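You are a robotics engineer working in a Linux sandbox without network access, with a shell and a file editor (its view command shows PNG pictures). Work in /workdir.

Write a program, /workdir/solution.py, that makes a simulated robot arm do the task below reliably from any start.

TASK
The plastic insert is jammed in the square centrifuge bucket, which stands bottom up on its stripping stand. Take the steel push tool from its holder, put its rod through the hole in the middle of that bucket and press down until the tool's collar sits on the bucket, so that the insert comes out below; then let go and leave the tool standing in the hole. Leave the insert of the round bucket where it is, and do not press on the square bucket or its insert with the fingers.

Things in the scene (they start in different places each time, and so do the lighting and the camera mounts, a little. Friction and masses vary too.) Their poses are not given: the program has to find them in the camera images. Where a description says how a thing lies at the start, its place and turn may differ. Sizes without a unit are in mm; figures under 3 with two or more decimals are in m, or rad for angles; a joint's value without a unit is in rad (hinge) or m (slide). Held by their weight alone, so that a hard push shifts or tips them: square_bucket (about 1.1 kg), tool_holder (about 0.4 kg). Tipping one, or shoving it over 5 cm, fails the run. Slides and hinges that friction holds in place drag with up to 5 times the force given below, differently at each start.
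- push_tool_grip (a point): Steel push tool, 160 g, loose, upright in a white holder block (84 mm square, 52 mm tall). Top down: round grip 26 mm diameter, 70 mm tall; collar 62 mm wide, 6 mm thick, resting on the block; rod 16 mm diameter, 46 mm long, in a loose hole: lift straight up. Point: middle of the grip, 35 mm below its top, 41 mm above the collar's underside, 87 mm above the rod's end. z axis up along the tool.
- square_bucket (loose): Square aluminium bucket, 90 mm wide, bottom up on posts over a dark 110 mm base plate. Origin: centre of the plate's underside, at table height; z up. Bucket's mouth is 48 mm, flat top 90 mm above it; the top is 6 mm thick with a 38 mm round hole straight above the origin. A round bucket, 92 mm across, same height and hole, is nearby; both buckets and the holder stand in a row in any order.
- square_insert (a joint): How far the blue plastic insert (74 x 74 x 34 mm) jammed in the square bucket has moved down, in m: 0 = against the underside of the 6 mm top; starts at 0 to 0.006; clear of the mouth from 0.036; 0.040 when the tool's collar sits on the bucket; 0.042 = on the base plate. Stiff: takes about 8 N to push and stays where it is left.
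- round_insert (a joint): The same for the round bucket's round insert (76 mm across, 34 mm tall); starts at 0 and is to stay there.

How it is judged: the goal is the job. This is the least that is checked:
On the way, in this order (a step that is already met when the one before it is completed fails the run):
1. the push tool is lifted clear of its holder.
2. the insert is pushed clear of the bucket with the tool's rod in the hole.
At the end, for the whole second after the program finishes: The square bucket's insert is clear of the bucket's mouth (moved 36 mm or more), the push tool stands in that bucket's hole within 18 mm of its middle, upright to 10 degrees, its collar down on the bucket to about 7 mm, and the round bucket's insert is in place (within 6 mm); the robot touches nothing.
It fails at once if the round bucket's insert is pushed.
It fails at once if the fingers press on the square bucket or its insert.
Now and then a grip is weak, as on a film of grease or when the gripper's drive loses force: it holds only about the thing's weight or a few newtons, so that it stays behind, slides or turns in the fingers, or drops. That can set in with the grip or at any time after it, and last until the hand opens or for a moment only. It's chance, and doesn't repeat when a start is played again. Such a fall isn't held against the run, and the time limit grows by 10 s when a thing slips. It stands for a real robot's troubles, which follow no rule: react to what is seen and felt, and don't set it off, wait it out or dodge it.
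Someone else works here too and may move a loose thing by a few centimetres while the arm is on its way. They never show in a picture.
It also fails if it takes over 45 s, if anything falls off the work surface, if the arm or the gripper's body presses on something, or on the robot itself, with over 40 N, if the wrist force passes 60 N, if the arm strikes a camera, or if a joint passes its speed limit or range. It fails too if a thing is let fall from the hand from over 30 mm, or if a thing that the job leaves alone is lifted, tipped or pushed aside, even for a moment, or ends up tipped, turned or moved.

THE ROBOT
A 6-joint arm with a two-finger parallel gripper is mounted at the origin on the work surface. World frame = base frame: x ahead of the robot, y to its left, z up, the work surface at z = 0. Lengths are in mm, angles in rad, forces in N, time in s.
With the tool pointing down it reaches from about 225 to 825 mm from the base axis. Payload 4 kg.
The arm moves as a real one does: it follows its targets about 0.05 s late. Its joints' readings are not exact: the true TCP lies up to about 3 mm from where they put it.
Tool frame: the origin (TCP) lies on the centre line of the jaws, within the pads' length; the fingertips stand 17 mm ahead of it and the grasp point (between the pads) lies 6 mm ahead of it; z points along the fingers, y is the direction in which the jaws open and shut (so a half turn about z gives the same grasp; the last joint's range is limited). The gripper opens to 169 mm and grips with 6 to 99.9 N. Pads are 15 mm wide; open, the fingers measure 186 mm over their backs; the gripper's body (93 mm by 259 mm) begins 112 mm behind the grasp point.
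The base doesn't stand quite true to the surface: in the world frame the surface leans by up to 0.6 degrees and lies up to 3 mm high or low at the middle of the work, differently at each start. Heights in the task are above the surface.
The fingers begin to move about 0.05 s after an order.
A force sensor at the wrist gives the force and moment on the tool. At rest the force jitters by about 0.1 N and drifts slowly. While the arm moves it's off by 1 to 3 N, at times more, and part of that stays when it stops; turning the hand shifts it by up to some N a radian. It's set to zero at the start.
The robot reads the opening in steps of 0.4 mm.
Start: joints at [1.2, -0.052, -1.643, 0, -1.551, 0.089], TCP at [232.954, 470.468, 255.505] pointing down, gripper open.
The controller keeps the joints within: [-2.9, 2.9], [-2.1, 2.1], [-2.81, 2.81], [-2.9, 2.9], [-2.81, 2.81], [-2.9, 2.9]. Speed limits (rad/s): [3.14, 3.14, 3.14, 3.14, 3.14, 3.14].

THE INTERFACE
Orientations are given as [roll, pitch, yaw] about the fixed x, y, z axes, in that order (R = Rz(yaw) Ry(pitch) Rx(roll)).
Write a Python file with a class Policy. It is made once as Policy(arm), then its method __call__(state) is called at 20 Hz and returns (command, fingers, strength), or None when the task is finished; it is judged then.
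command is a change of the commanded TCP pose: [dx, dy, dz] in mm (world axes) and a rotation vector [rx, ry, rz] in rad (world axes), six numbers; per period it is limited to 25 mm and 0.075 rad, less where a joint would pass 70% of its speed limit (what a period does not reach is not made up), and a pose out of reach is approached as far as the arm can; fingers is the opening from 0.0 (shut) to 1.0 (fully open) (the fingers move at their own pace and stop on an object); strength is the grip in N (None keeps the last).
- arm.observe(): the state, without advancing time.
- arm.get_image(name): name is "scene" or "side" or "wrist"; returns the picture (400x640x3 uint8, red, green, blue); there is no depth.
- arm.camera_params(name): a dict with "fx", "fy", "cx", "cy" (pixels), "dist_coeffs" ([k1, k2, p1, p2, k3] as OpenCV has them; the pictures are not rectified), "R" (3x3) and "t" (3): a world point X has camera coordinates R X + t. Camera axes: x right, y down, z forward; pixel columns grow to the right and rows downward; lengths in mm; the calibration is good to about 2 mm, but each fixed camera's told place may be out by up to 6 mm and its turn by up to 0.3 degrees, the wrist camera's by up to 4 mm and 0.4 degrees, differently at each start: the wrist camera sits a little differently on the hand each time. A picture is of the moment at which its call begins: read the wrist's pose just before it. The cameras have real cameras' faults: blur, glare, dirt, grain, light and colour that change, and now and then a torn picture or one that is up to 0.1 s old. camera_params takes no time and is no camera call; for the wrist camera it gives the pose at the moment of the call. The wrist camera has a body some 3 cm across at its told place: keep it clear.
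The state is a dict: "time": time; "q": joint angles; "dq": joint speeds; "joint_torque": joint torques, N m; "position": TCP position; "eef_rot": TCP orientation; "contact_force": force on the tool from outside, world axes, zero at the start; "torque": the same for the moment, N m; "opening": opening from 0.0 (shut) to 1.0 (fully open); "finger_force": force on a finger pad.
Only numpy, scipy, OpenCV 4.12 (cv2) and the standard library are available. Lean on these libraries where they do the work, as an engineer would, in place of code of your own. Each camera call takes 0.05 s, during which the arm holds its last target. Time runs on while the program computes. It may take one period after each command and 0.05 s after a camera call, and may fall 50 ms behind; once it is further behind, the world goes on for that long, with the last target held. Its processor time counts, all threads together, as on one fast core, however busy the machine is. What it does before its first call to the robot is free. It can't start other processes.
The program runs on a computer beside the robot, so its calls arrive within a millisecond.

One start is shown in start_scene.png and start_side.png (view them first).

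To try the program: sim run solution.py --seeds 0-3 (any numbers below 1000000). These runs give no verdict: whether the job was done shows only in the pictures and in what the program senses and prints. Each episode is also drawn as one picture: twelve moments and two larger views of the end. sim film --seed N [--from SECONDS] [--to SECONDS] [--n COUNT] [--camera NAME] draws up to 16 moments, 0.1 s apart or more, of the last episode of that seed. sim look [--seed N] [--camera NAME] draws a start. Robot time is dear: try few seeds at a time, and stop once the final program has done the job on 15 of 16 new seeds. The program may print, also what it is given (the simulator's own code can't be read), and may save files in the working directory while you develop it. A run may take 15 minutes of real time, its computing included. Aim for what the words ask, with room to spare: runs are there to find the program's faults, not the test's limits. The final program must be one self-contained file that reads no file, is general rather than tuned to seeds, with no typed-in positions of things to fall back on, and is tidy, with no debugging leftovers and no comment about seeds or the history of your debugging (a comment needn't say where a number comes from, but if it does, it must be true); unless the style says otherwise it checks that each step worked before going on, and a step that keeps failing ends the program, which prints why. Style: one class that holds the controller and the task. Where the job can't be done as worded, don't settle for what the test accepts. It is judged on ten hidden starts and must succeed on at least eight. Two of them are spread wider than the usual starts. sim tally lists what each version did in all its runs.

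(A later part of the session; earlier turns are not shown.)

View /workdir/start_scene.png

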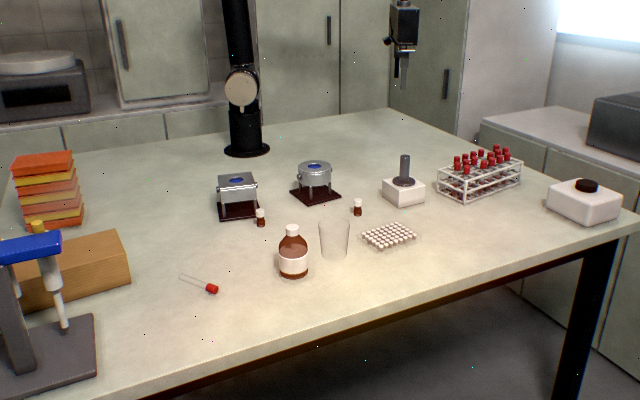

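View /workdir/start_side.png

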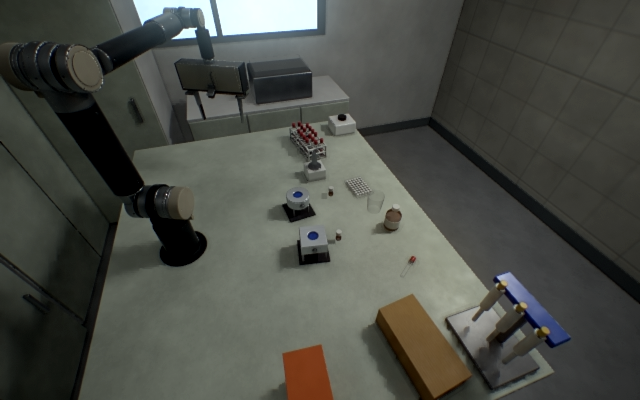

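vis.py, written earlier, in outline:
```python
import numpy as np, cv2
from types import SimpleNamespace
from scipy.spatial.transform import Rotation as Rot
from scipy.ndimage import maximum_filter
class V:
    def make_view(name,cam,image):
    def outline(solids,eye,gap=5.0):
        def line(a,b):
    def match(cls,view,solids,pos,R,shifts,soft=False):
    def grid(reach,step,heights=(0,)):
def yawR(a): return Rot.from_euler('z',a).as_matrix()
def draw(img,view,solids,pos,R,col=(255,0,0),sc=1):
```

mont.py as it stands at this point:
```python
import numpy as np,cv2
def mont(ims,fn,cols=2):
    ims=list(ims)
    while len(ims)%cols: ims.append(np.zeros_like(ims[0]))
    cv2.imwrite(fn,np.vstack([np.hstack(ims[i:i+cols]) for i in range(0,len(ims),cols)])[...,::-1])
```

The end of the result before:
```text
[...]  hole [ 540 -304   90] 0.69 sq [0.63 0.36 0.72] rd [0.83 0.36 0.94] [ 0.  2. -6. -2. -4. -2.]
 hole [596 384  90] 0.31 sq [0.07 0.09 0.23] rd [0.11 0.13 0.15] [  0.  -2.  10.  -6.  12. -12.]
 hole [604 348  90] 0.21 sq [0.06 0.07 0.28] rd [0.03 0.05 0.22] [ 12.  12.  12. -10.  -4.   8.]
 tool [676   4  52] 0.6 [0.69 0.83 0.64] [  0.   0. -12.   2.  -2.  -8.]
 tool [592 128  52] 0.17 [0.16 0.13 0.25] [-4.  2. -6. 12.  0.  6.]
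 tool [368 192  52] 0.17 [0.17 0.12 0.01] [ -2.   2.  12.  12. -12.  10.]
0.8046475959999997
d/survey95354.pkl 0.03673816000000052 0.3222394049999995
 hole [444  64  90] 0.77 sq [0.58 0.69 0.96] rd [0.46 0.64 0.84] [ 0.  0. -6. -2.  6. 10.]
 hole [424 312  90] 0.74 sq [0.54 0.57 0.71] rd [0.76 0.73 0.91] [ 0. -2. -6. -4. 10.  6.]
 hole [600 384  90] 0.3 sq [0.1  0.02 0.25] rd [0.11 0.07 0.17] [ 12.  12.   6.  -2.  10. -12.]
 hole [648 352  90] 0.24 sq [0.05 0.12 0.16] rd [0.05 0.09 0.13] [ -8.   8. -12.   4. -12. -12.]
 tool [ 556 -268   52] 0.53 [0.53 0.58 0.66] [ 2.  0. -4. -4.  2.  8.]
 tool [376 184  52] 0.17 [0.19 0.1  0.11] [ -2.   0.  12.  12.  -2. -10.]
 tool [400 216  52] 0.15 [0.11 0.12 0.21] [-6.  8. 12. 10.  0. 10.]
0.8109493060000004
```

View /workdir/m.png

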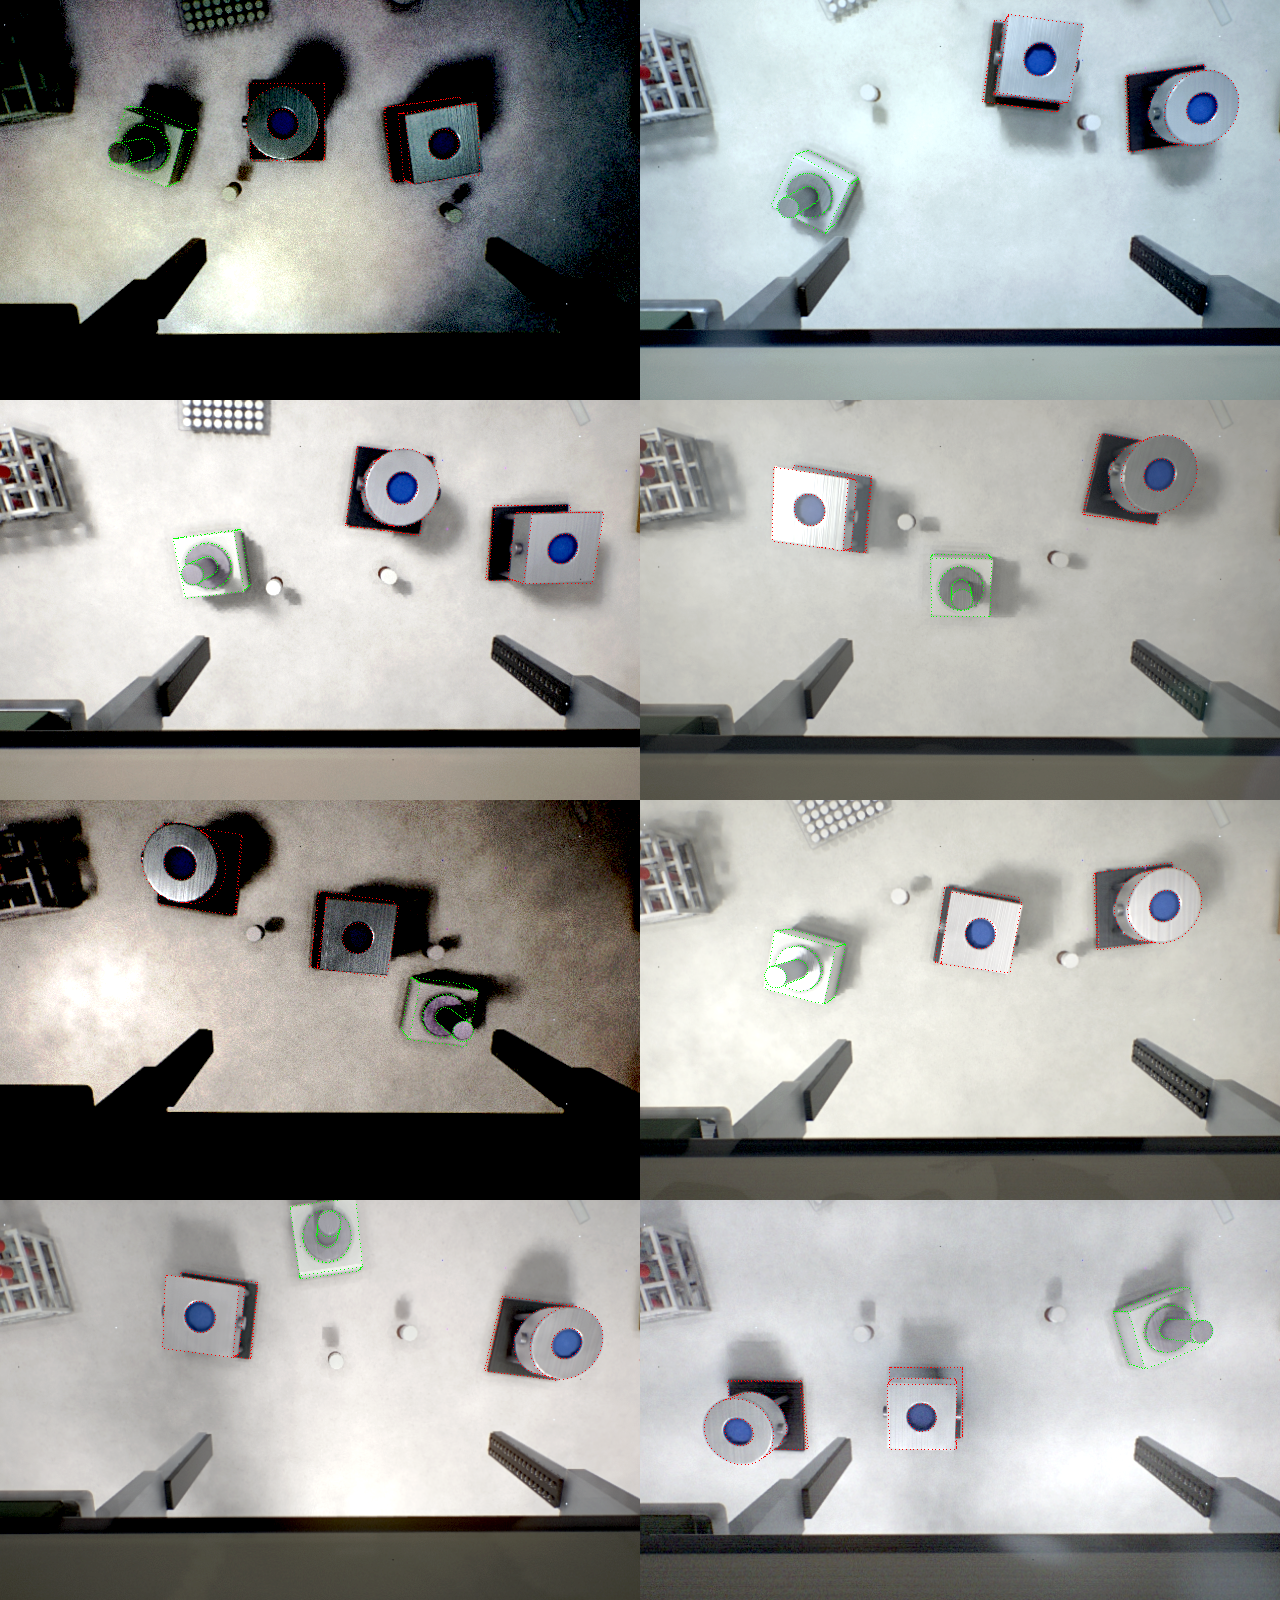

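```bash
cd /workdir; cat vis.py > probe2.py; cat >> probe2.py <<'E'
import pickle
np.set_printoptions(precision=2,suppress=True,linewidth=200)
def cands(views,solids,z,n):
    g=V.grid(48,4);xs=np.arange(300,701,100);ys=np.arange(-400,401,100);tot=0
    for v in views:
        m=np.block([[V.match(v,solids,np.array([x,y,z]),np.eye(3),g,True).reshape(25,25) for y in ys] for x in xs])
        tot=tot+(m*2 if v.name=='wrist' else maximum_filter(m,5))
    ij=np.argwhere(tot==maximum_filter(tot,15));ij=ij[np.argsort(-tot[tuple(ij.T)])[:n]]
    return [np.array([252+4*i,-448+4*j,z]) for i,j in ij]
def full(views,solids,p):
    g=V.grid(12,2);yaws=np.radians(np.arange(0,90,7.5))
    S=np.array([[V.match(v,solids,p,yawR(a),g,v.name=='wrist') for v in views] for a in yaws])
    k=S.max(2).sum(1).argmax()
    return S[k].max(1).sum(),yaws[k],p+g[S[k,0].argmax()]
class Policy:
    def __init__(s,arm):
        s.arm=arm; s.g=s.run(); s.n=int(abs(arm.camera_params('scene')['t'][0])*1000)%100000; s.out={}; s.f=1.;s.log=[]
    def __call__(s,st):
        s.st=st;s.log.append(st)
        if not hasattr(s,'p'): s.p=np.array(st['position']); s.R=Rot.from_euler('xyz',st['eef_rot'])
        c=next(s.g,None)
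        return None if c is None else (c,s.f,90)
    def snap(s,tag,names=('wrist','scene','side')):
        o=[]
        for n in names:
            st=s.arm.observe(); c=s.arm.camera_params(n); im=s.arm.get_image(n); s.out[tag,n]=(st,c,im); o.append(V.make_view(n,c,im))
        return o
    def move(s,p,T,yaw=0):
        p0=s.p.copy();R0=s.R; rv=(Rot.from_euler('xyz',[np.pi,0,yaw])*R0.inv()).as_rotvec(); N=int(T*20)
        for i in range(1,N+1):
            u=i/N;u=u*u*(3-2*u); q=p0+(np.array(p)-p0)*u; R=Rot.from_rotvec(rv*u)*R0
            c=np.r_[q-s.p,(R*s.R.inv()).as_rotvec()]; s.p=q;s.R=R
            yield c
        for i in range(5): yield np.zeros(6)
        print(s.st['time'],s.st['position']-p,s.st['eef_rot'],s.st['contact_force'],s.st['opening']*169)
        s.p=np.array(s.st['position']); s.R=Rot.from_euler('xyz',s.st['eef_rot'])
    def loc(s,v,solids,p,yaw):
        g=V.grid(48,3);p=p+g[V.match(v,solids,p,yawR(yaw),g,True).argmax()]
        g=V.grid(4,.5,np.arange(-6,7,1.5));m=V.match(v,solids,p,yawR(yaw),g);print('loc',p+g[m.argmax()],m.max());return p+g[m.argmax()]
    def run(s):
        yield from s.move([520,0,390],2.0)
        vs=s.snap('survey')
        _,ty,tp=full(vs,TOOL+HOLDER,cands(vs,TOOL[:2],52,1)[0])
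        hs=[(full(vs,SQUARE,p),full(vs,ROUND,p)) for p in cands(vs,HOLE,90,2)]
        _,by,bp=max(hs,key=lambda h:h[0][0]-h[1][0])[0]
        print(s.n,tp,bp);s.out['p']=(tp,ty,bp,by)
        s.f=.5
        yield from s.move([tp[0],tp[1],175],1.5)
        tp=s.loc(s.snap('hover')[0],TOOL+HOLDER,tp,ty)
        yield from s.move([tp[0],tp[1],175],.3)
        yield from s.move([tp[0],tp[1],83],1)
        s.loc(s.snap('low')[0],TOOL+HOLDER,tp,ty)
        s.f=0
        for i in range(20): yield np.zeros(6)
        s.snap('closed')
        yield from s.move([tp[0],tp[1],200],1.2)
        s.snap('lifted')
        yield from s.move([bp[0]-45,bp[1],200],1.6)
        bp=s.loc(s.snap('bucket')[0],SQUARE,bp,by)
        yield from s.move([bp[0],bp[1],180],.7)
        s.loc(s.snap('above')[0],SQUARE,bp,by)
        f0=s.st['contact_force'][2];tr=[]
        while s.st['contact_force'][2]-f0<46 and s.p[2]>108:
            d=1.0 if s.p[2]>129 else .25
            s.p[2]-=d; yield np.array([0,0,-d,0,0,0]); tr.append((s.p[2],s.st['position'][2],s.st['contact_force'][2]-f0))
        s.out['tr']=np.array(tr)
        s.snap('pressed')
        s.f=.5
        for i in range(12): yield np.zeros(6)
        yield from s.move([bp[0],bp[1],230],1)
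        s.snap('end');s.out['log']=s.log
        pickle.dump(s.out,open('d/task%d.pkl'%s.n,'wb'))
E
sim run probe2.py --seeds 0-3
```

```text
seed 0: ran (22.45 s, 0.35 s of it while the program computed)
  peaks (forces smoothed over 0.04 s; joint_speed as a share of its limit): {'wrist_N': 46.19, 'joint_speed': 0.3}
  printed:
    2.25 [ 0.8  -0.12  2.59] [ 3.14 -0.   -0.  ] [-0.   -0.09 -0.32] 169.01199432221432
    7445 [506. 236.  52.] [556. -12.  90.]
    4.5 [0.27 0.26 0.05] [ 3.14 -0.    0.  ] [ 0.38 -0.28 -0.32] 84.50599716110716
    loc [509.5 233.   56.5] 0.9009038
    5.2 [ 0.29 -1.44 -0.53] [ 3.14  0.   -0.  ] [-0.04 -0.76 -0.24] 84.50599716110716
    6.45 [-0.2   1.1   0.22] [-3.14 -0.    0.  ] [ 0.46 -0.21 -0.04] 84.50599716110716
    loc [509. 232.  55.] 0.82555735
    9.2 [-0.01 -0.2   0.44] [ 3.14 -0.   -0.  ] [-0.01 -0.68 -2.19] 24.144570617459188
    11.2 [-0.32  0.08  0.4 ] [ 3.14 -0.    0.  ] [-0.04 -0.18 -2.51] 24.144570617459188
    loc [556.  -12.5  91.5] 0.7054883
    12.3 [ 0.92 -0.01 -0.93] [-3.14 -0.   -0.  ] [ 0.14 -0.11 -2.14] 24.144570617459188
    loc [557.  -14.5  90. ] 0.48448303
    21.0 [-0.57  0.14  0.32] [-3.14  0.    0.  ] [-0.04 -0.33 -0.23] 84.50599716110716
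seed 1: ran (21.36 s, 0.46 s of it while the program computed)
  peaks (forces smoothed over 0.04 s; joint_speed as a share of its limit): {'wrist_N': 46.24, 'joint_speed': 0.3}
  printed:
    2.25 [ 0.57 -0.57  1.3 ] [ 3.14  0.   -0.  ] [-0.41  0.18 -0.24] 169.01199432221432
    14502 [532. 250.  52.] [ 540. -144.   90.]
    4.6083 [ 0.78  0.7  -0.  ] [ 3.14 -0.    0.  ] [-0.24  0.3   0.19] 84.50599716110716
    loc [535.  249.5  46. ] 0.49706542
    5.3083 [ 0.47 -0.64 -0.34] [-3.14 -0.   -0.  ] [-0.28  0.51  0.3 ] 84.50599716110716
    6.5583 [0.32 0.66 0.09] [-3.14 -0.    0.  ] [-0.12  0.24  0.18] 84.50599716110716
    loc [533.5 249.5  44.5] 0.50918627
    9.3083 [-0.09  0.36  0.45] [-3.14 -0.    0.  ] [-0.19  0.18 -2.34] 24.144570617459188
    11.3083 [-0.79 -1.6  -0.04] [ 3.14  0.   -0.  ] [-0.31  0.02 -2.26] 24.144570617459188
    loc [ 540.5 -145.    94.5] 0.5013722
    12.4083 [ 0.74  1.54 -0.43] [-3.14  0.    0.  ] [-0.15  0.04 -1.61] 24.144570617459188
    loc [ 519.5 -155.5   94.5] 0.25815448
    19.9083 [ 0.24 -0.46  0.54] [ 3.14 -0.   -0.  ] [-0.54 -0.25 -0.44] 84.50599716110716
seed 2: ran (22.39 s, 0.34 s of it while the program computed)
  peaks (forces smoothed over 0.04 s; joint_speed as a share of its limit): {'wrist_N': 45.51, 'joint_speed': 0.3}; upsets: ['square_bucket was moved 19 mm at 10.5 s']
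  printed:
    2.25 [0.9  0.09 1.36] [ 3.14 -0.   -0.  ] [-0.69 -0.36  0.14] 169.01199432221432
    32460 [478.  12.  52.] [584. 202.  90.]
    4.4917 [ 0.34 -0.4   0.18] [ 3.14 -0.    0.  ] [0.53 0.25 0.38] 84.50599716110716
    loc [477.   12.   47.5] 0.73093915
    5.1917 [ 0.2  -0.   -0.15] [-3.14 -0.   -0.  ] [ 0.42 -0.14  0.09] 84.50599716110716
    6.4417 [-0.13  0.16 -0.33] [-3.14  0.   -0.  ] [ 0.28 -0.48 -0.02] 84.50599716110716
    loc [477.   12.5  49. ] 0.66539204
    9.1917 [-0.08 -0.    0.46] [3.14 0.   0.  ] [ 0.09 -0.28 -1.45] 24.144570617459188
    11.1917 [ 0.07 -0.03 -0.22] [-3.14  0.   -0.  ] [ 0.18 -0.66 -1.14] 24.144570617459188
    loc [602. 193.  90.] 0.97232586
    12.2917 [ 0.55 -0.42 -0.36] [-3.14 -0.   -0.  ] [ 0.18 -0.5  -1.5 ] 24.144570617459188
    loc [601.  193.   88.5] 0.6994627
    20.9417 [-0.53  0.41  0.53] [-3.14  0.    0.  ] [-0.3  -0.39 -0.38] 84.50599716110716
seed 3: ran (22.62 s, 0.38 s of it while the program computed)
  peaks (forces smoothed over 0.04 s; joint_speed as a share of its limit): {'wrist_N': 3.34, 'joint_speed': 0.3}; upsets: ['square_bucket was moved 25 mm at 10.2 s']
  printed:
    2.25 [ 0.98 -0.79  1.35] [ 3.14 -0.   -0.  ] [-0.2  -0.16 -0.76] 169.01199432221432
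    2326 [510. 166.  52.] [ 536. -298.   90.]
    4.525 [0.41 0.49 0.11] [ 3.14 -0.    0.  ] [-0.43 -0.53  0.16] 84.50599716110716
    loc [510.5 166.5  50.5] 0.8753781
    5.225 [-0.12 -0.21 -0.21] [-3.14  0.   -0.  ] [-0.42 -0.18 -0.43] 84.50599716110716
    6.475 [ 0.06 -0.04 -0.16] [-3.14  0.   -0.  ] [ 0.02 -0.35  0.04] 84.50599716110716
    loc [511. 166.  52.] 0.74272406
    9.225 [0.06 0.24 0.5 ] [ 3.14 -0.    0.  ] [ 0.04 -0.2  -0.7 ] 0.3658268275372604
    11.225 [-0.12  0.38  0.04] [3.14 0.   0.  ] [-0.22 -0.42 -0.24] 0.3658268275372604
    loc [ 522.  -278.5   88.5] 0.89075065
    12.325 [ 0.92  0.6  -0.49] [-3.14 -0.   -0.  ] [ 0.15 -0.39 -0.6 ] 0.3658268275372604
    loc [ 522.  -279.5   87. ] 0.7010662
    21.175 [-0.62 -0.81  0.45] [ 3.14  0.   -0.  ] [-0.   -0.28 -0.75] 84.50599716110716
seed 0 drawn, picture: /workdir/pics/film_21_0.png
seed 1 drawn, picture: /workdir/pics/film_21_1.png
seed 2 drawn, picture: /workdir/pics/film_21_2.png
seed 3 drawn, picture: /workdir/pics/film_21_3.png
4 run
```

```bash
cd /workdir; cat > t2.py <<'E'
from vis import *;from mont import *;import pickle,glob
np.set_printoptions(precision=2,suppress=True,linewidth=200)
o=[]
for n in (7445,14502):
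    D=pickle.load(open('d/task%d.pkl'%n,'rb'))
    o=[show(V.make_view('w',*D[t,'wrist'][1:])) for t in 'hover low closed lifted bucket above pressed end'.split()]
    mont(o,'m%d.png'%n)
    print(D['tr'][::3].T)
D=pickle.load(open('d/task2326.pkl','rb'))
for s in D['log']:
    if 6.4<s['time']<9.5: print(round(s['time'],2),s['position'],s['contact_force'],round(s['opening']*169,1),round(s['finger_force'],1))
E
python3 t2.py
```

View /workdir/m7445.png

View /workdir/m14502.png

View /workdir/pics/film_21_3.png

```text
[[178.07 175.07 172.07 169.07 166.07 163.07 160.07 157.07 154.07 151.07 148.07 145.07 142.07 139.07 136.07 133.07 130.07 127.82 127.07 126.32 125.57 124.82 124.07 123.32 122.57 121.82 121.07 120.32
  119.57 118.82 118.07 117.32 116.57 115.82 115.07 114.32 113.57 112.82 112.07 111.32 110.57 109.82 109.07 108.32]
 [179.08 178.56 175.06 171.15 167.62 164.37 161.33 158.23 155.59 154.67 151.97 148.98 145.97 142.96 139.98 136.94 133.92 131.02 130.16 129.41 128.68 127.93 127.18 126.41 125.67 124.9  124.17 123.42
  122.65 121.93 121.14 120.41 119.82 119.78 119.75 119.74 119.68 119.65 119.69 119.66 119.62 119.61 119.53 119.57]
 [  0.21   0.51   0.14   0.39   0.03  -0.01   0.2    0.14   5.45  11.83  11.87  11.39  11.5   11.29  11.31  11.28  11.31  11.14  11.41  11.15  11.16  10.91  10.89  11.02  11.15  11.23  11.21  11.08
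   10.97  11.08  11.06  11.34  13.01  16.41  18.69  21.86  24.91  28.26  31.02  34.15  37.63  39.88  43.42  45.35]]
[[178.57 175.57 172.57 169.57 166.57 163.57 160.57 157.57 154.57 151.57 148.57 145.57 142.57 139.57 136.57 133.57 130.57 128.32 127.57 126.82 126.07 125.32 124.57 123.82 123.07 122.32 121.57 120.82
  120.07 119.32 118.57 117.82 117.07 116.32 115.57 114.82]
 [179.57 178.93 175.42 171.5  168.   165.9  164.23 161.37 158.42 155.37 152.43 149.43 146.4  143.38 140.39 137.34 134.34 131.41 130.56 129.83 129.07 128.3  127.57 126.98 126.94 126.9  126.9  126.88
  126.86 126.84 126.79 126.77 126.76 126.76 126.76 126.72]
 [ -0.02   0.33  -0.63  -0.46   0.13  10.24  11.28  10.84  10.38  10.77  10.92  11.18  10.77  10.53  10.87  10.96  10.93  10.15  10.04  10.44  10.13  10.1   10.09  11.6   14.63  17.79  21.    24.33
   27.49  30.55  33.64  36.41  38.66  41.02  42.66  45.77]]
6.42 [510.56 166.35  82.78] [-0.02 -0.35 -0.43] 84.5 0.0
6.47 [510.56 166.46  82.84] [ 0.02 -0.35  0.04] 84.5 0.0
6.67 [510.46 166.7   82.83] [ 0.   -0.08  0.17] 84.5 0.0
6.72 [510.45 166.73  82.82] [ 0.05 -0.03 -0.05] 79.0 0.0
6.78 [510.43 166.74  82.79] [ 0.   -0.03  0.17] 68.8 0.0
6.83 [510.45 166.79  82.85] [-0.08 -0.13  0.02] 57.1 0.0
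6.88 [510.44 166.77  82.79] [-0.13 -0.12  0.04] 44.6 0.0
6.92 [510.48 166.78  82.83] [-0.05 -0.1   0.03] 32.2 0.0
6.97 [510.46 166.71  82.88] [ 0.48 -1.44  0.62] 24.1 90.0
7.03 [510.48 166.75  82.88] [-0.34 -0.34  1.26] 24.1 90.0
7.08 [510.47 166.75  82.86] [-0.29 -0.35  1.12] 24.1 90.0
7.12 [510.44 166.74  82.85] [-0.32 -0.27  1.07] 24.1 90.0
7.17 [510.49 166.78  82.82] [ 0.1  -0.24  0.48] 24.5 50.5
7.22 [510.45 166.73  82.82] [ 0.04 -0.08 -0.65] 24.9 9.7
7.28 [510.44 166.76  82.8 ] [ 0.   -0.31 -0.59] 25.2 6.4
7.33 [510.46 166.76  82.82] [ 0.2  -0.47 -0.57] 25.2 6.0
7.38 [510.44 166.74  82.81] [-0.08 -0.43 -0.4 ] 25.2 6.0
7.42 [510.44 166.74  82.79] [ 0.   -0.41 -0.42] 25.2 6.0
7.47 [510.44 166.74  82.78] [ 0.05 -0.38 -0.6 ] 25.2 6.0
7.53 [510.45 166.77  82.82] [ 0.05 -0.45 -0.57] 25.2 6.0
7.58 [510.45 166.74  82.79] [ 0.02 -0.39 -0.54] 25.2 6.0
7.62 [510.46 166.73  82.81] [ 0.1  -0.47 -0.62] 25.2 6.0
7.83 [510.45 166.76  82.81] [ 0.01 -0.4  -0.49] 25.2 6.0
7.88 [510.31 166.7   82.89] [ 0.88  0.03 -0.85] 25.2 6.0
7.92 [509.54 166.4   83.85] [-0.41 -0.29 -1.67] 25.2 6.0
7.97 [509.15 166.24  86.4 ] [-0.55  0.18 -2.29] 25.2 6.0
8.03 [509.24 166.2   90.36] [-0.58 -0.38 -0.92] 25.2 6.0
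8.07 [509.43 166.34  95.29] [ 0.14 -0.72 -1.51] 25.2 6.0
8.12 [509.72 166.43 100.98] [-0.15 -1.02 -1.02] 25.2 6.0
8.18 [509.97 166.57 107.25] [ 0.18 -1.37 -1.65] 25.2 6.0
8.22 [510.15 166.64 113.9 ] [-0.39 -0.36 -1.31] 25.2 6.0
8.28 [510.32 166.68 120.94] [-0.86  0.23 -0.85] 25.2 6.0
8.32 [510.4  166.73 128.18] [ 0.01 -0.86 -0.9 ] 25.2 6.0
8.38 [510.44 166.73 135.52] [ 0.08 -1.15 -0.77] 24.9 6.0
8.43 [510.53 166.82 142.97] [ 0.07 -1.73 -0.53] 17.9 0.0
8.47 [510.76 166.96 150.43] [ 0.15 -0.36  0.14] 6.2 0.0
8.53 [510.77 166.95 157.69] [ 0.38 -0.42 -0.44] 2.2 0.0
8.57 [510.76 166.98 164.68] [ 0.85 -0.24 -0.34] 0.7 0.0
8.62 [510.75 166.93 171.29] [-0.02 -0.12  0.  ] 0.4 0.0
8.68 [510.74 166.86 177.5 ] [-0.01 -0.3   0.44] 0.4 0.0
8.72 [510.7  166.82 183.12] [ 0.43 -0.1  -0.63] 0.4 0.0
8.78 [510.71 166.81 188.17] [-0.18  0.04 -0.21] 0.4 0.0
8.82 [510.69 166.81 192.48] [-0.47 -0.14 -0.28] 0.4 0.0
8.88 [510.71 166.82 195.97] [-0.4  -0.63  0.11] 0.4 0.0
8.93 [510.68 166.78 198.49] [ 0.2  -0.54  0.11] 0.4 0.0
8.97 [510.69 166.82 200.02] [ 0.75 -0.38  0.31] 0.4 0.0
9.03 [510.63 166.78 200.49] [ 0.31 -0.21 -0.08] 0.4 0.0
9.07 [510.55 166.72 200.44] [ 0.08 -0.08 -0.76] 0.4 0.0
9.12 [510.56 166.74 200.46] [ 0.1  -0.29 -0.6 ] 0.4 0.0
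9.18 [510.54 166.72 200.44] [ 0.03 -0.23 -0.29] 0.4 0.0
9.22 [510.56 166.74 200.5 ] [ 0.04 -0.2  -0.7 ] 0.4 0.0
9.43 [510.53 166.72 200.49] [-0.17 -0.03 -0.81] 0.4 0.0
9.47 [510.59 166.58 200.98] [ 0.68 -0.08 -0.47] 0.4 0.0
```

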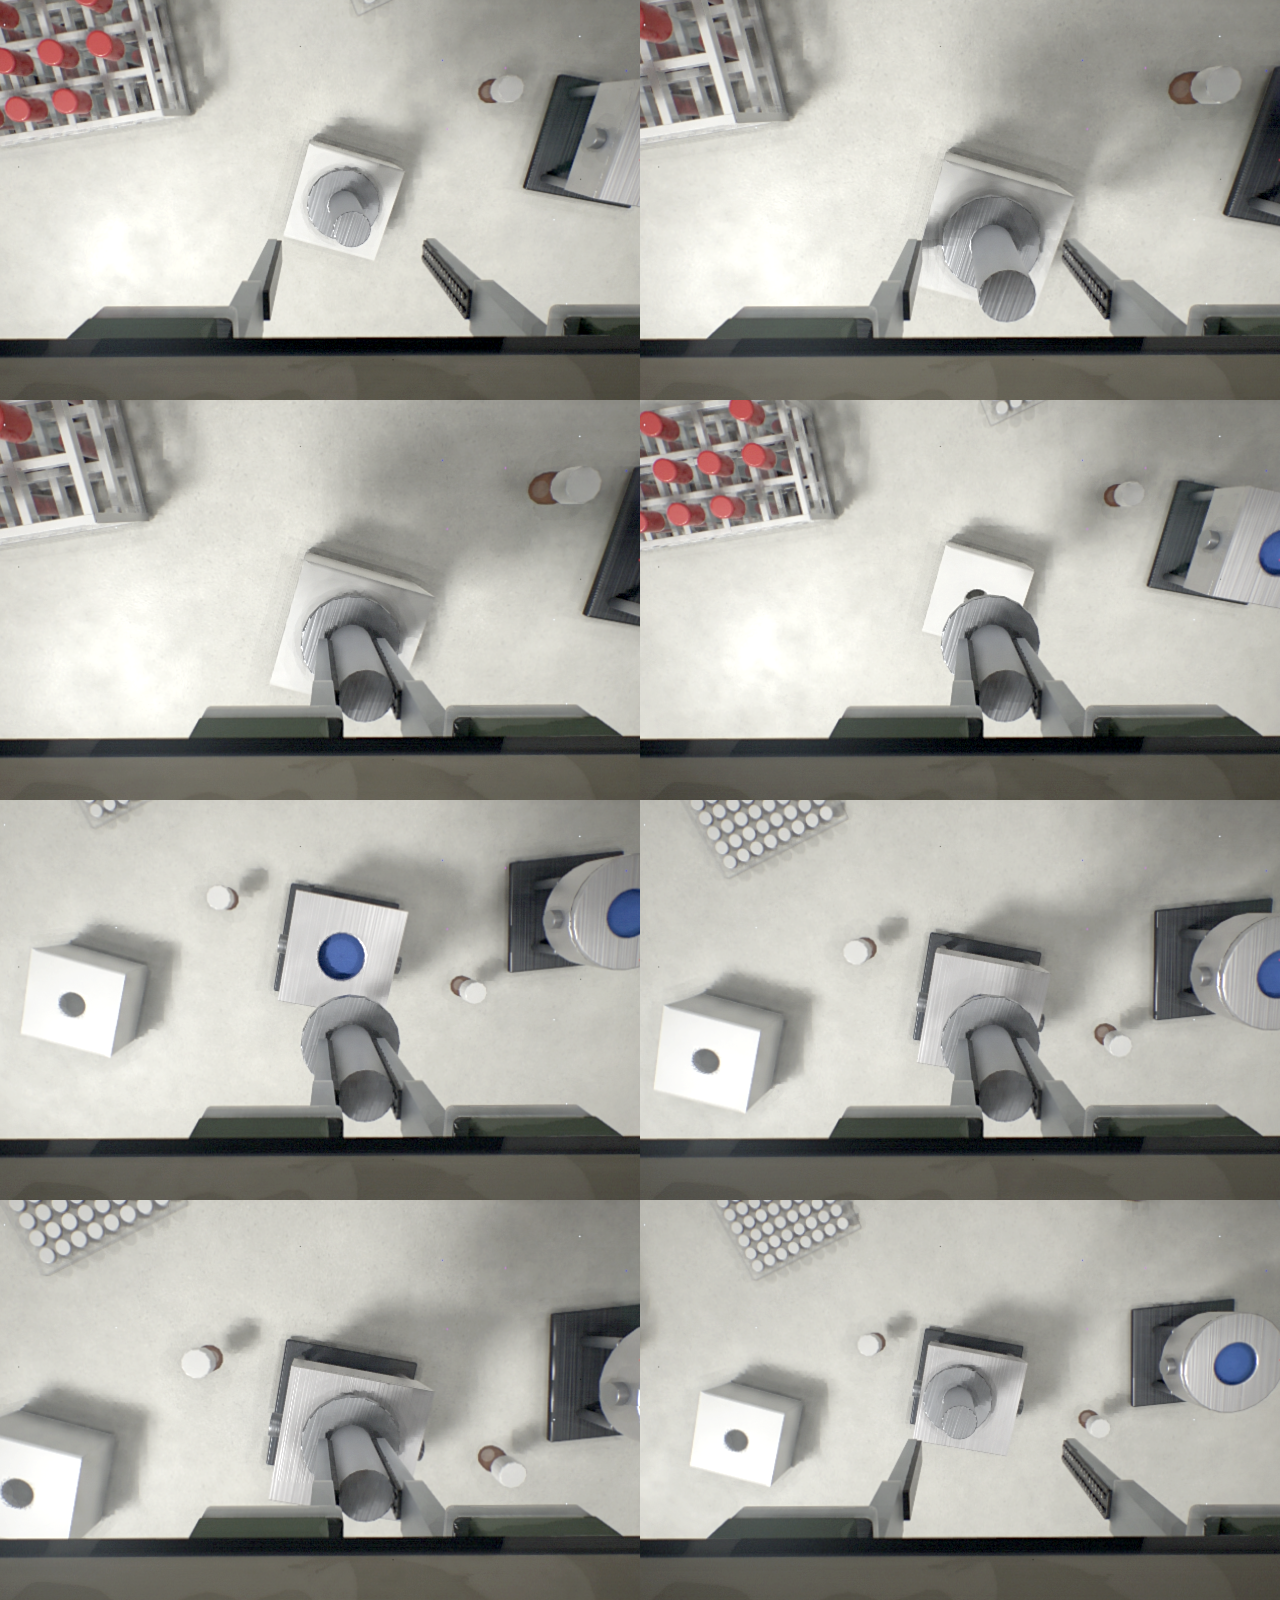

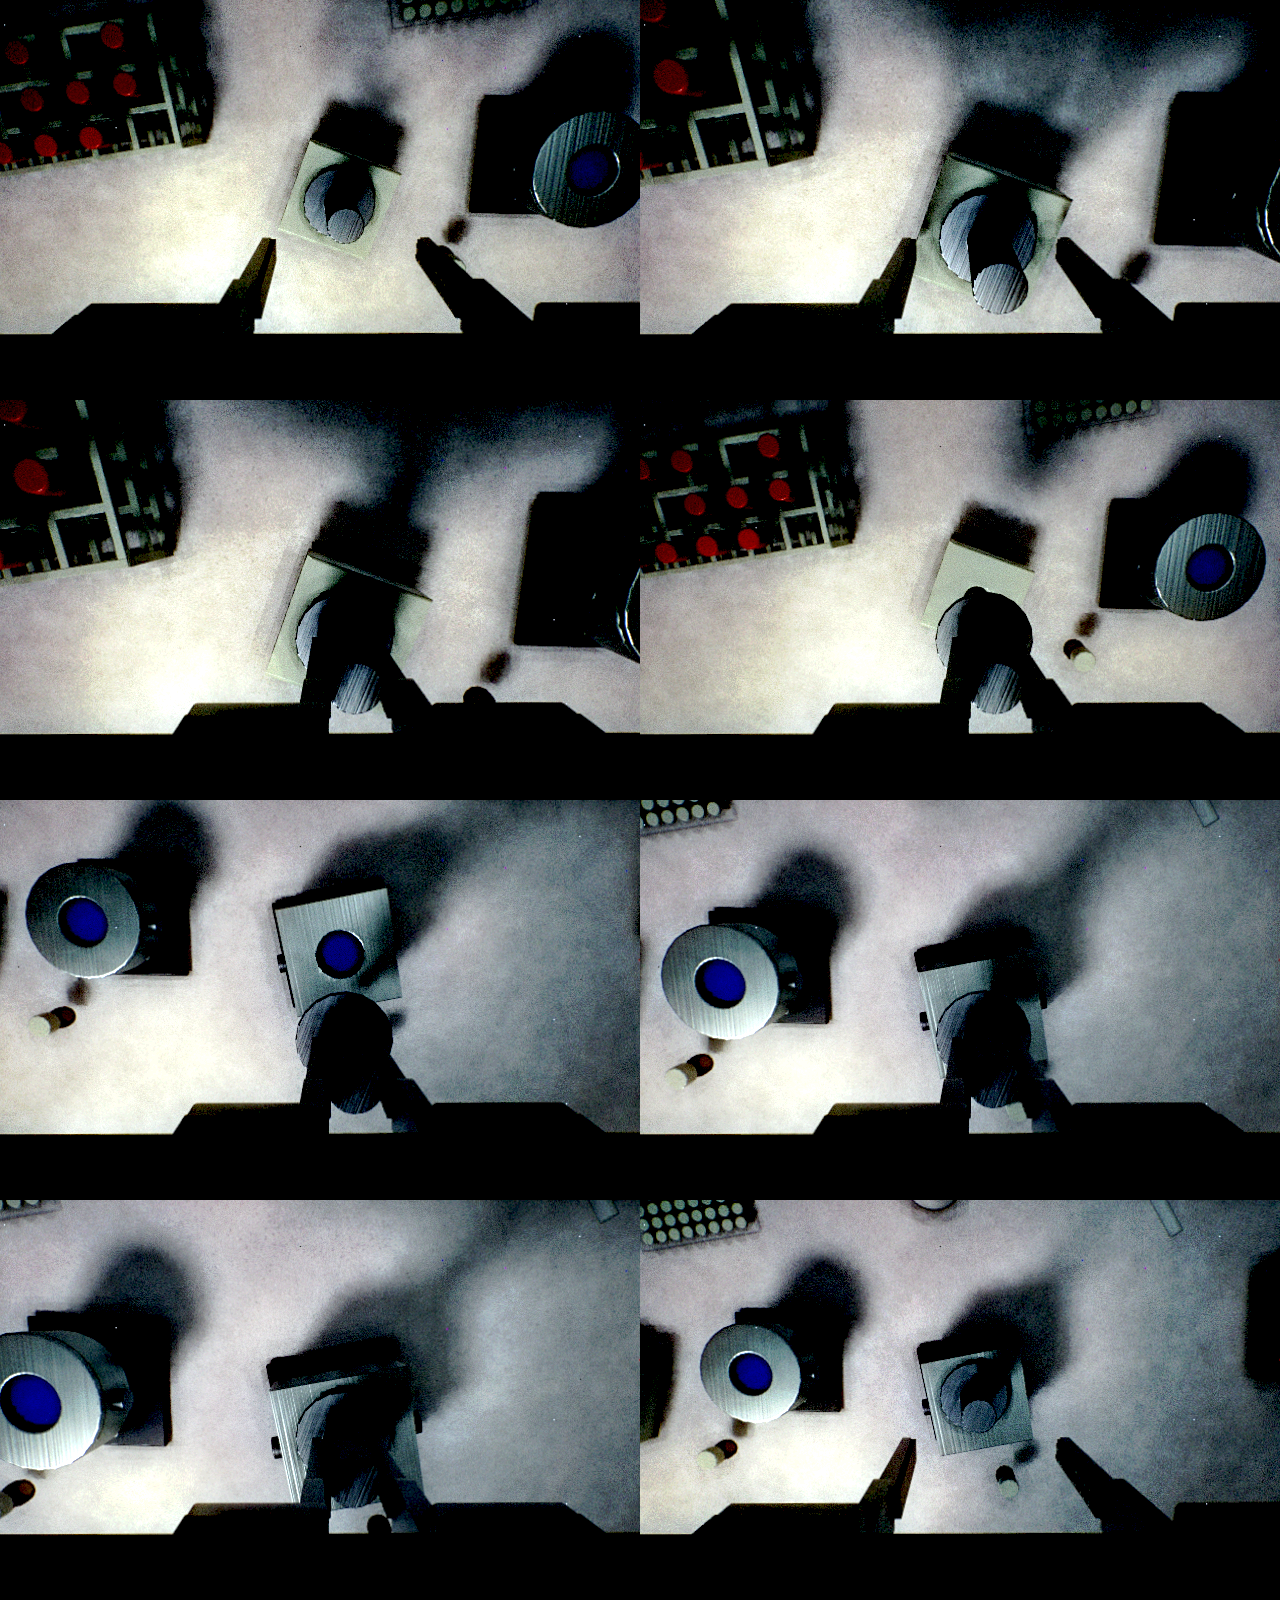

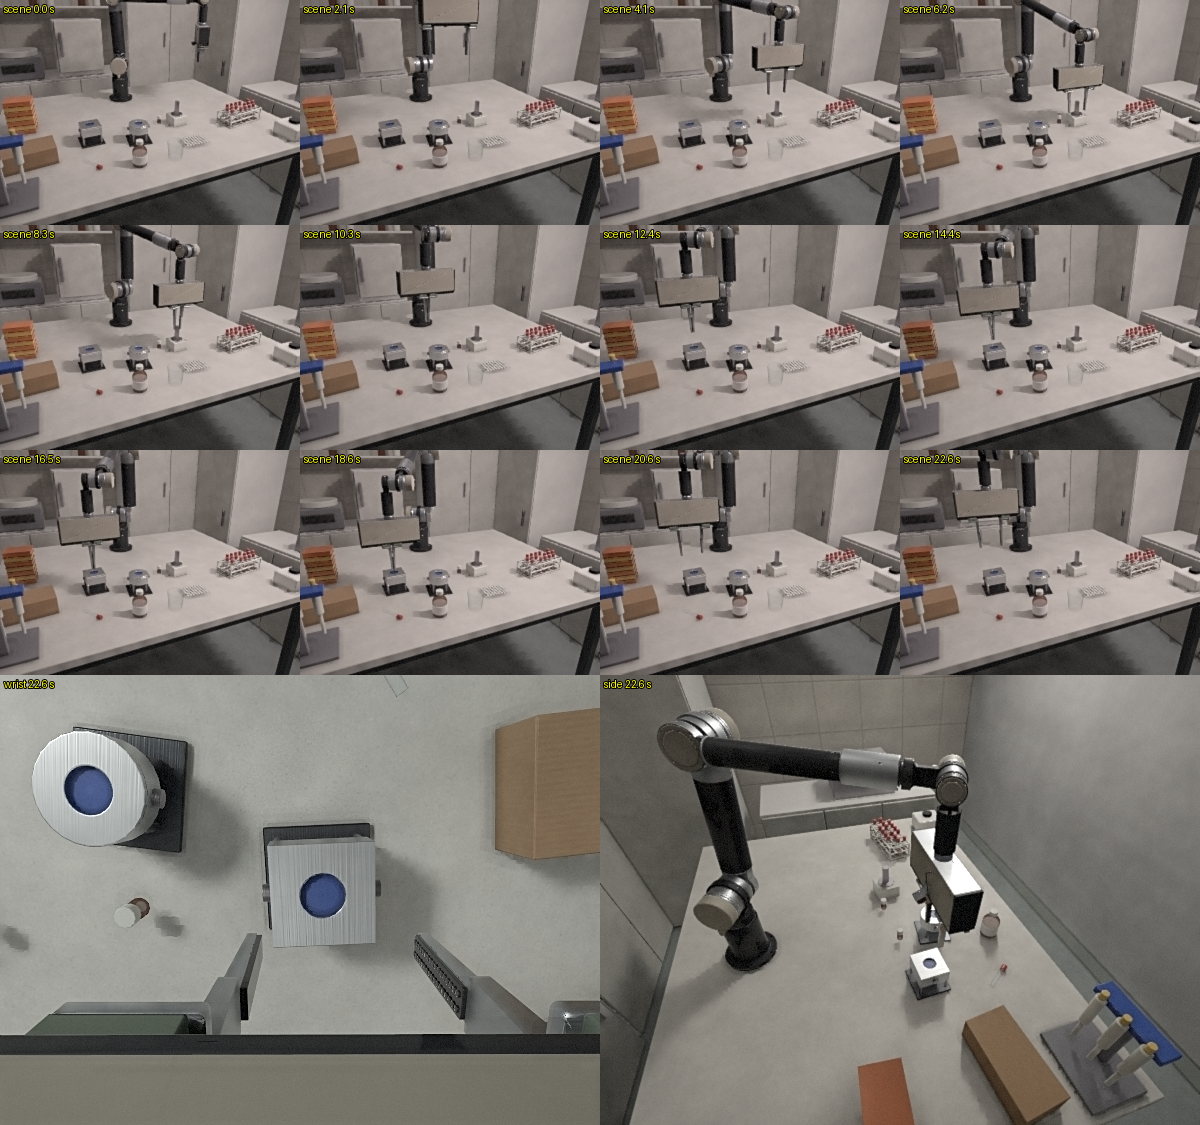

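```bash
cd /workdir; cat > t3.py <<'E'
from vis import *;from mont import *;import pickle,glob
from scipy.optimize import least_squares
np.set_printoptions(precision=2,suppress=True,linewidth=200)
o=[]
for f in sorted(glob.glob('d/survey*.pkl'))[1:]:
    n,st,c,im=pickle.load(open(f,'rb'))[-1]
    v=V.make_view('w',c,im);S=show(v,4)
    R=Rot.from_euler('xyz',st['eef_rot']).as_matrix()
    for s in(-1,1):
        P=np.array([[x,s*84.5,z] for x,z in((7.5,17),(-7.5,17),(-7.5,-38),(7.5,-38))])
        h=(P@R.T+st['position']-v.eye)@v.KR.T;u=((h[:,:2]/h[:,2:]+.5)*4-.5).astype(np.int32)
        cv2.polylines(S,[u],True,(255,0,0),1)
    o.append(np.hstack([S[880:1330,560:940],S[880:1330,1900:2320]]))
mont(o,'m.png')
L=[s for f in glob.glob('d/task7445.pkl') for s in pickle.load(open(f,'rb'))['log']][::4]
def fk(q,a):
    R=np.eye(3);p=np.zeros(3)
    for i,ax in enumerate([(0,0,1),(0,-1,0),(0,1,0),(0,0,1),(0,1,0),(0,0,1)]):
        pass
Q=np.array([s['q'] for s in L]);P=np.array([s['position'] for s in L]);E=Rot.from_euler('xyz',[s['eef_rot'] for s in L])
print(Q.min(0),Q.max(0))
import itertools
for sg in itertools.product((1,-1),repeat=5):
    sg=(1,)+sg
    R=Rot.identity(len(Q));Rs=[]
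    for i,ax in enumerate('zyyzyz'):
        R=R*Rot.from_euler(ax,(sg[i]*Q[:,i])[:,None]);Rs.append(R)
    D=R.inv()*E; e=(D*D[0].inv()).magnitude().max()
    if e<.02:
        A=np.concatenate([np.broadcast_to(np.eye(3)[:,2:],(len(Q),3,1)),Rs[0].as_matrix()[:,:,1:2],Rs[1].as_matrix()[:,:,2:],Rs[2].as_matrix()[:,:,2:],Rs[4].as_matrix()[:,:,2:],Rs[2].as_matrix()[:,:,:1],Rs[1].as_matrix()[:,:,:1]],2).reshape(-1,7)
        x,*_=np.linalg.lstsq(A,P.ravel());print(sg,e,D[0].as_rotvec(),x,abs(A@x-P.ravel()).max())
E
python3 t3.py
```

View /workdir/m.png

```text
[ 0.06 -0.24 -1.8  -0.01 -1.8   0.06] [ 1.2   0.11 -1.37  0.   -1.23  0.52]
(1, 1, -1, 1, -1, 1) 8.219480091872573e-16 [0.   0.   3.14] [238.03 -46.54 406.87 544.83 378.01  -0.08  -0.46] 0.5826457293201202
```

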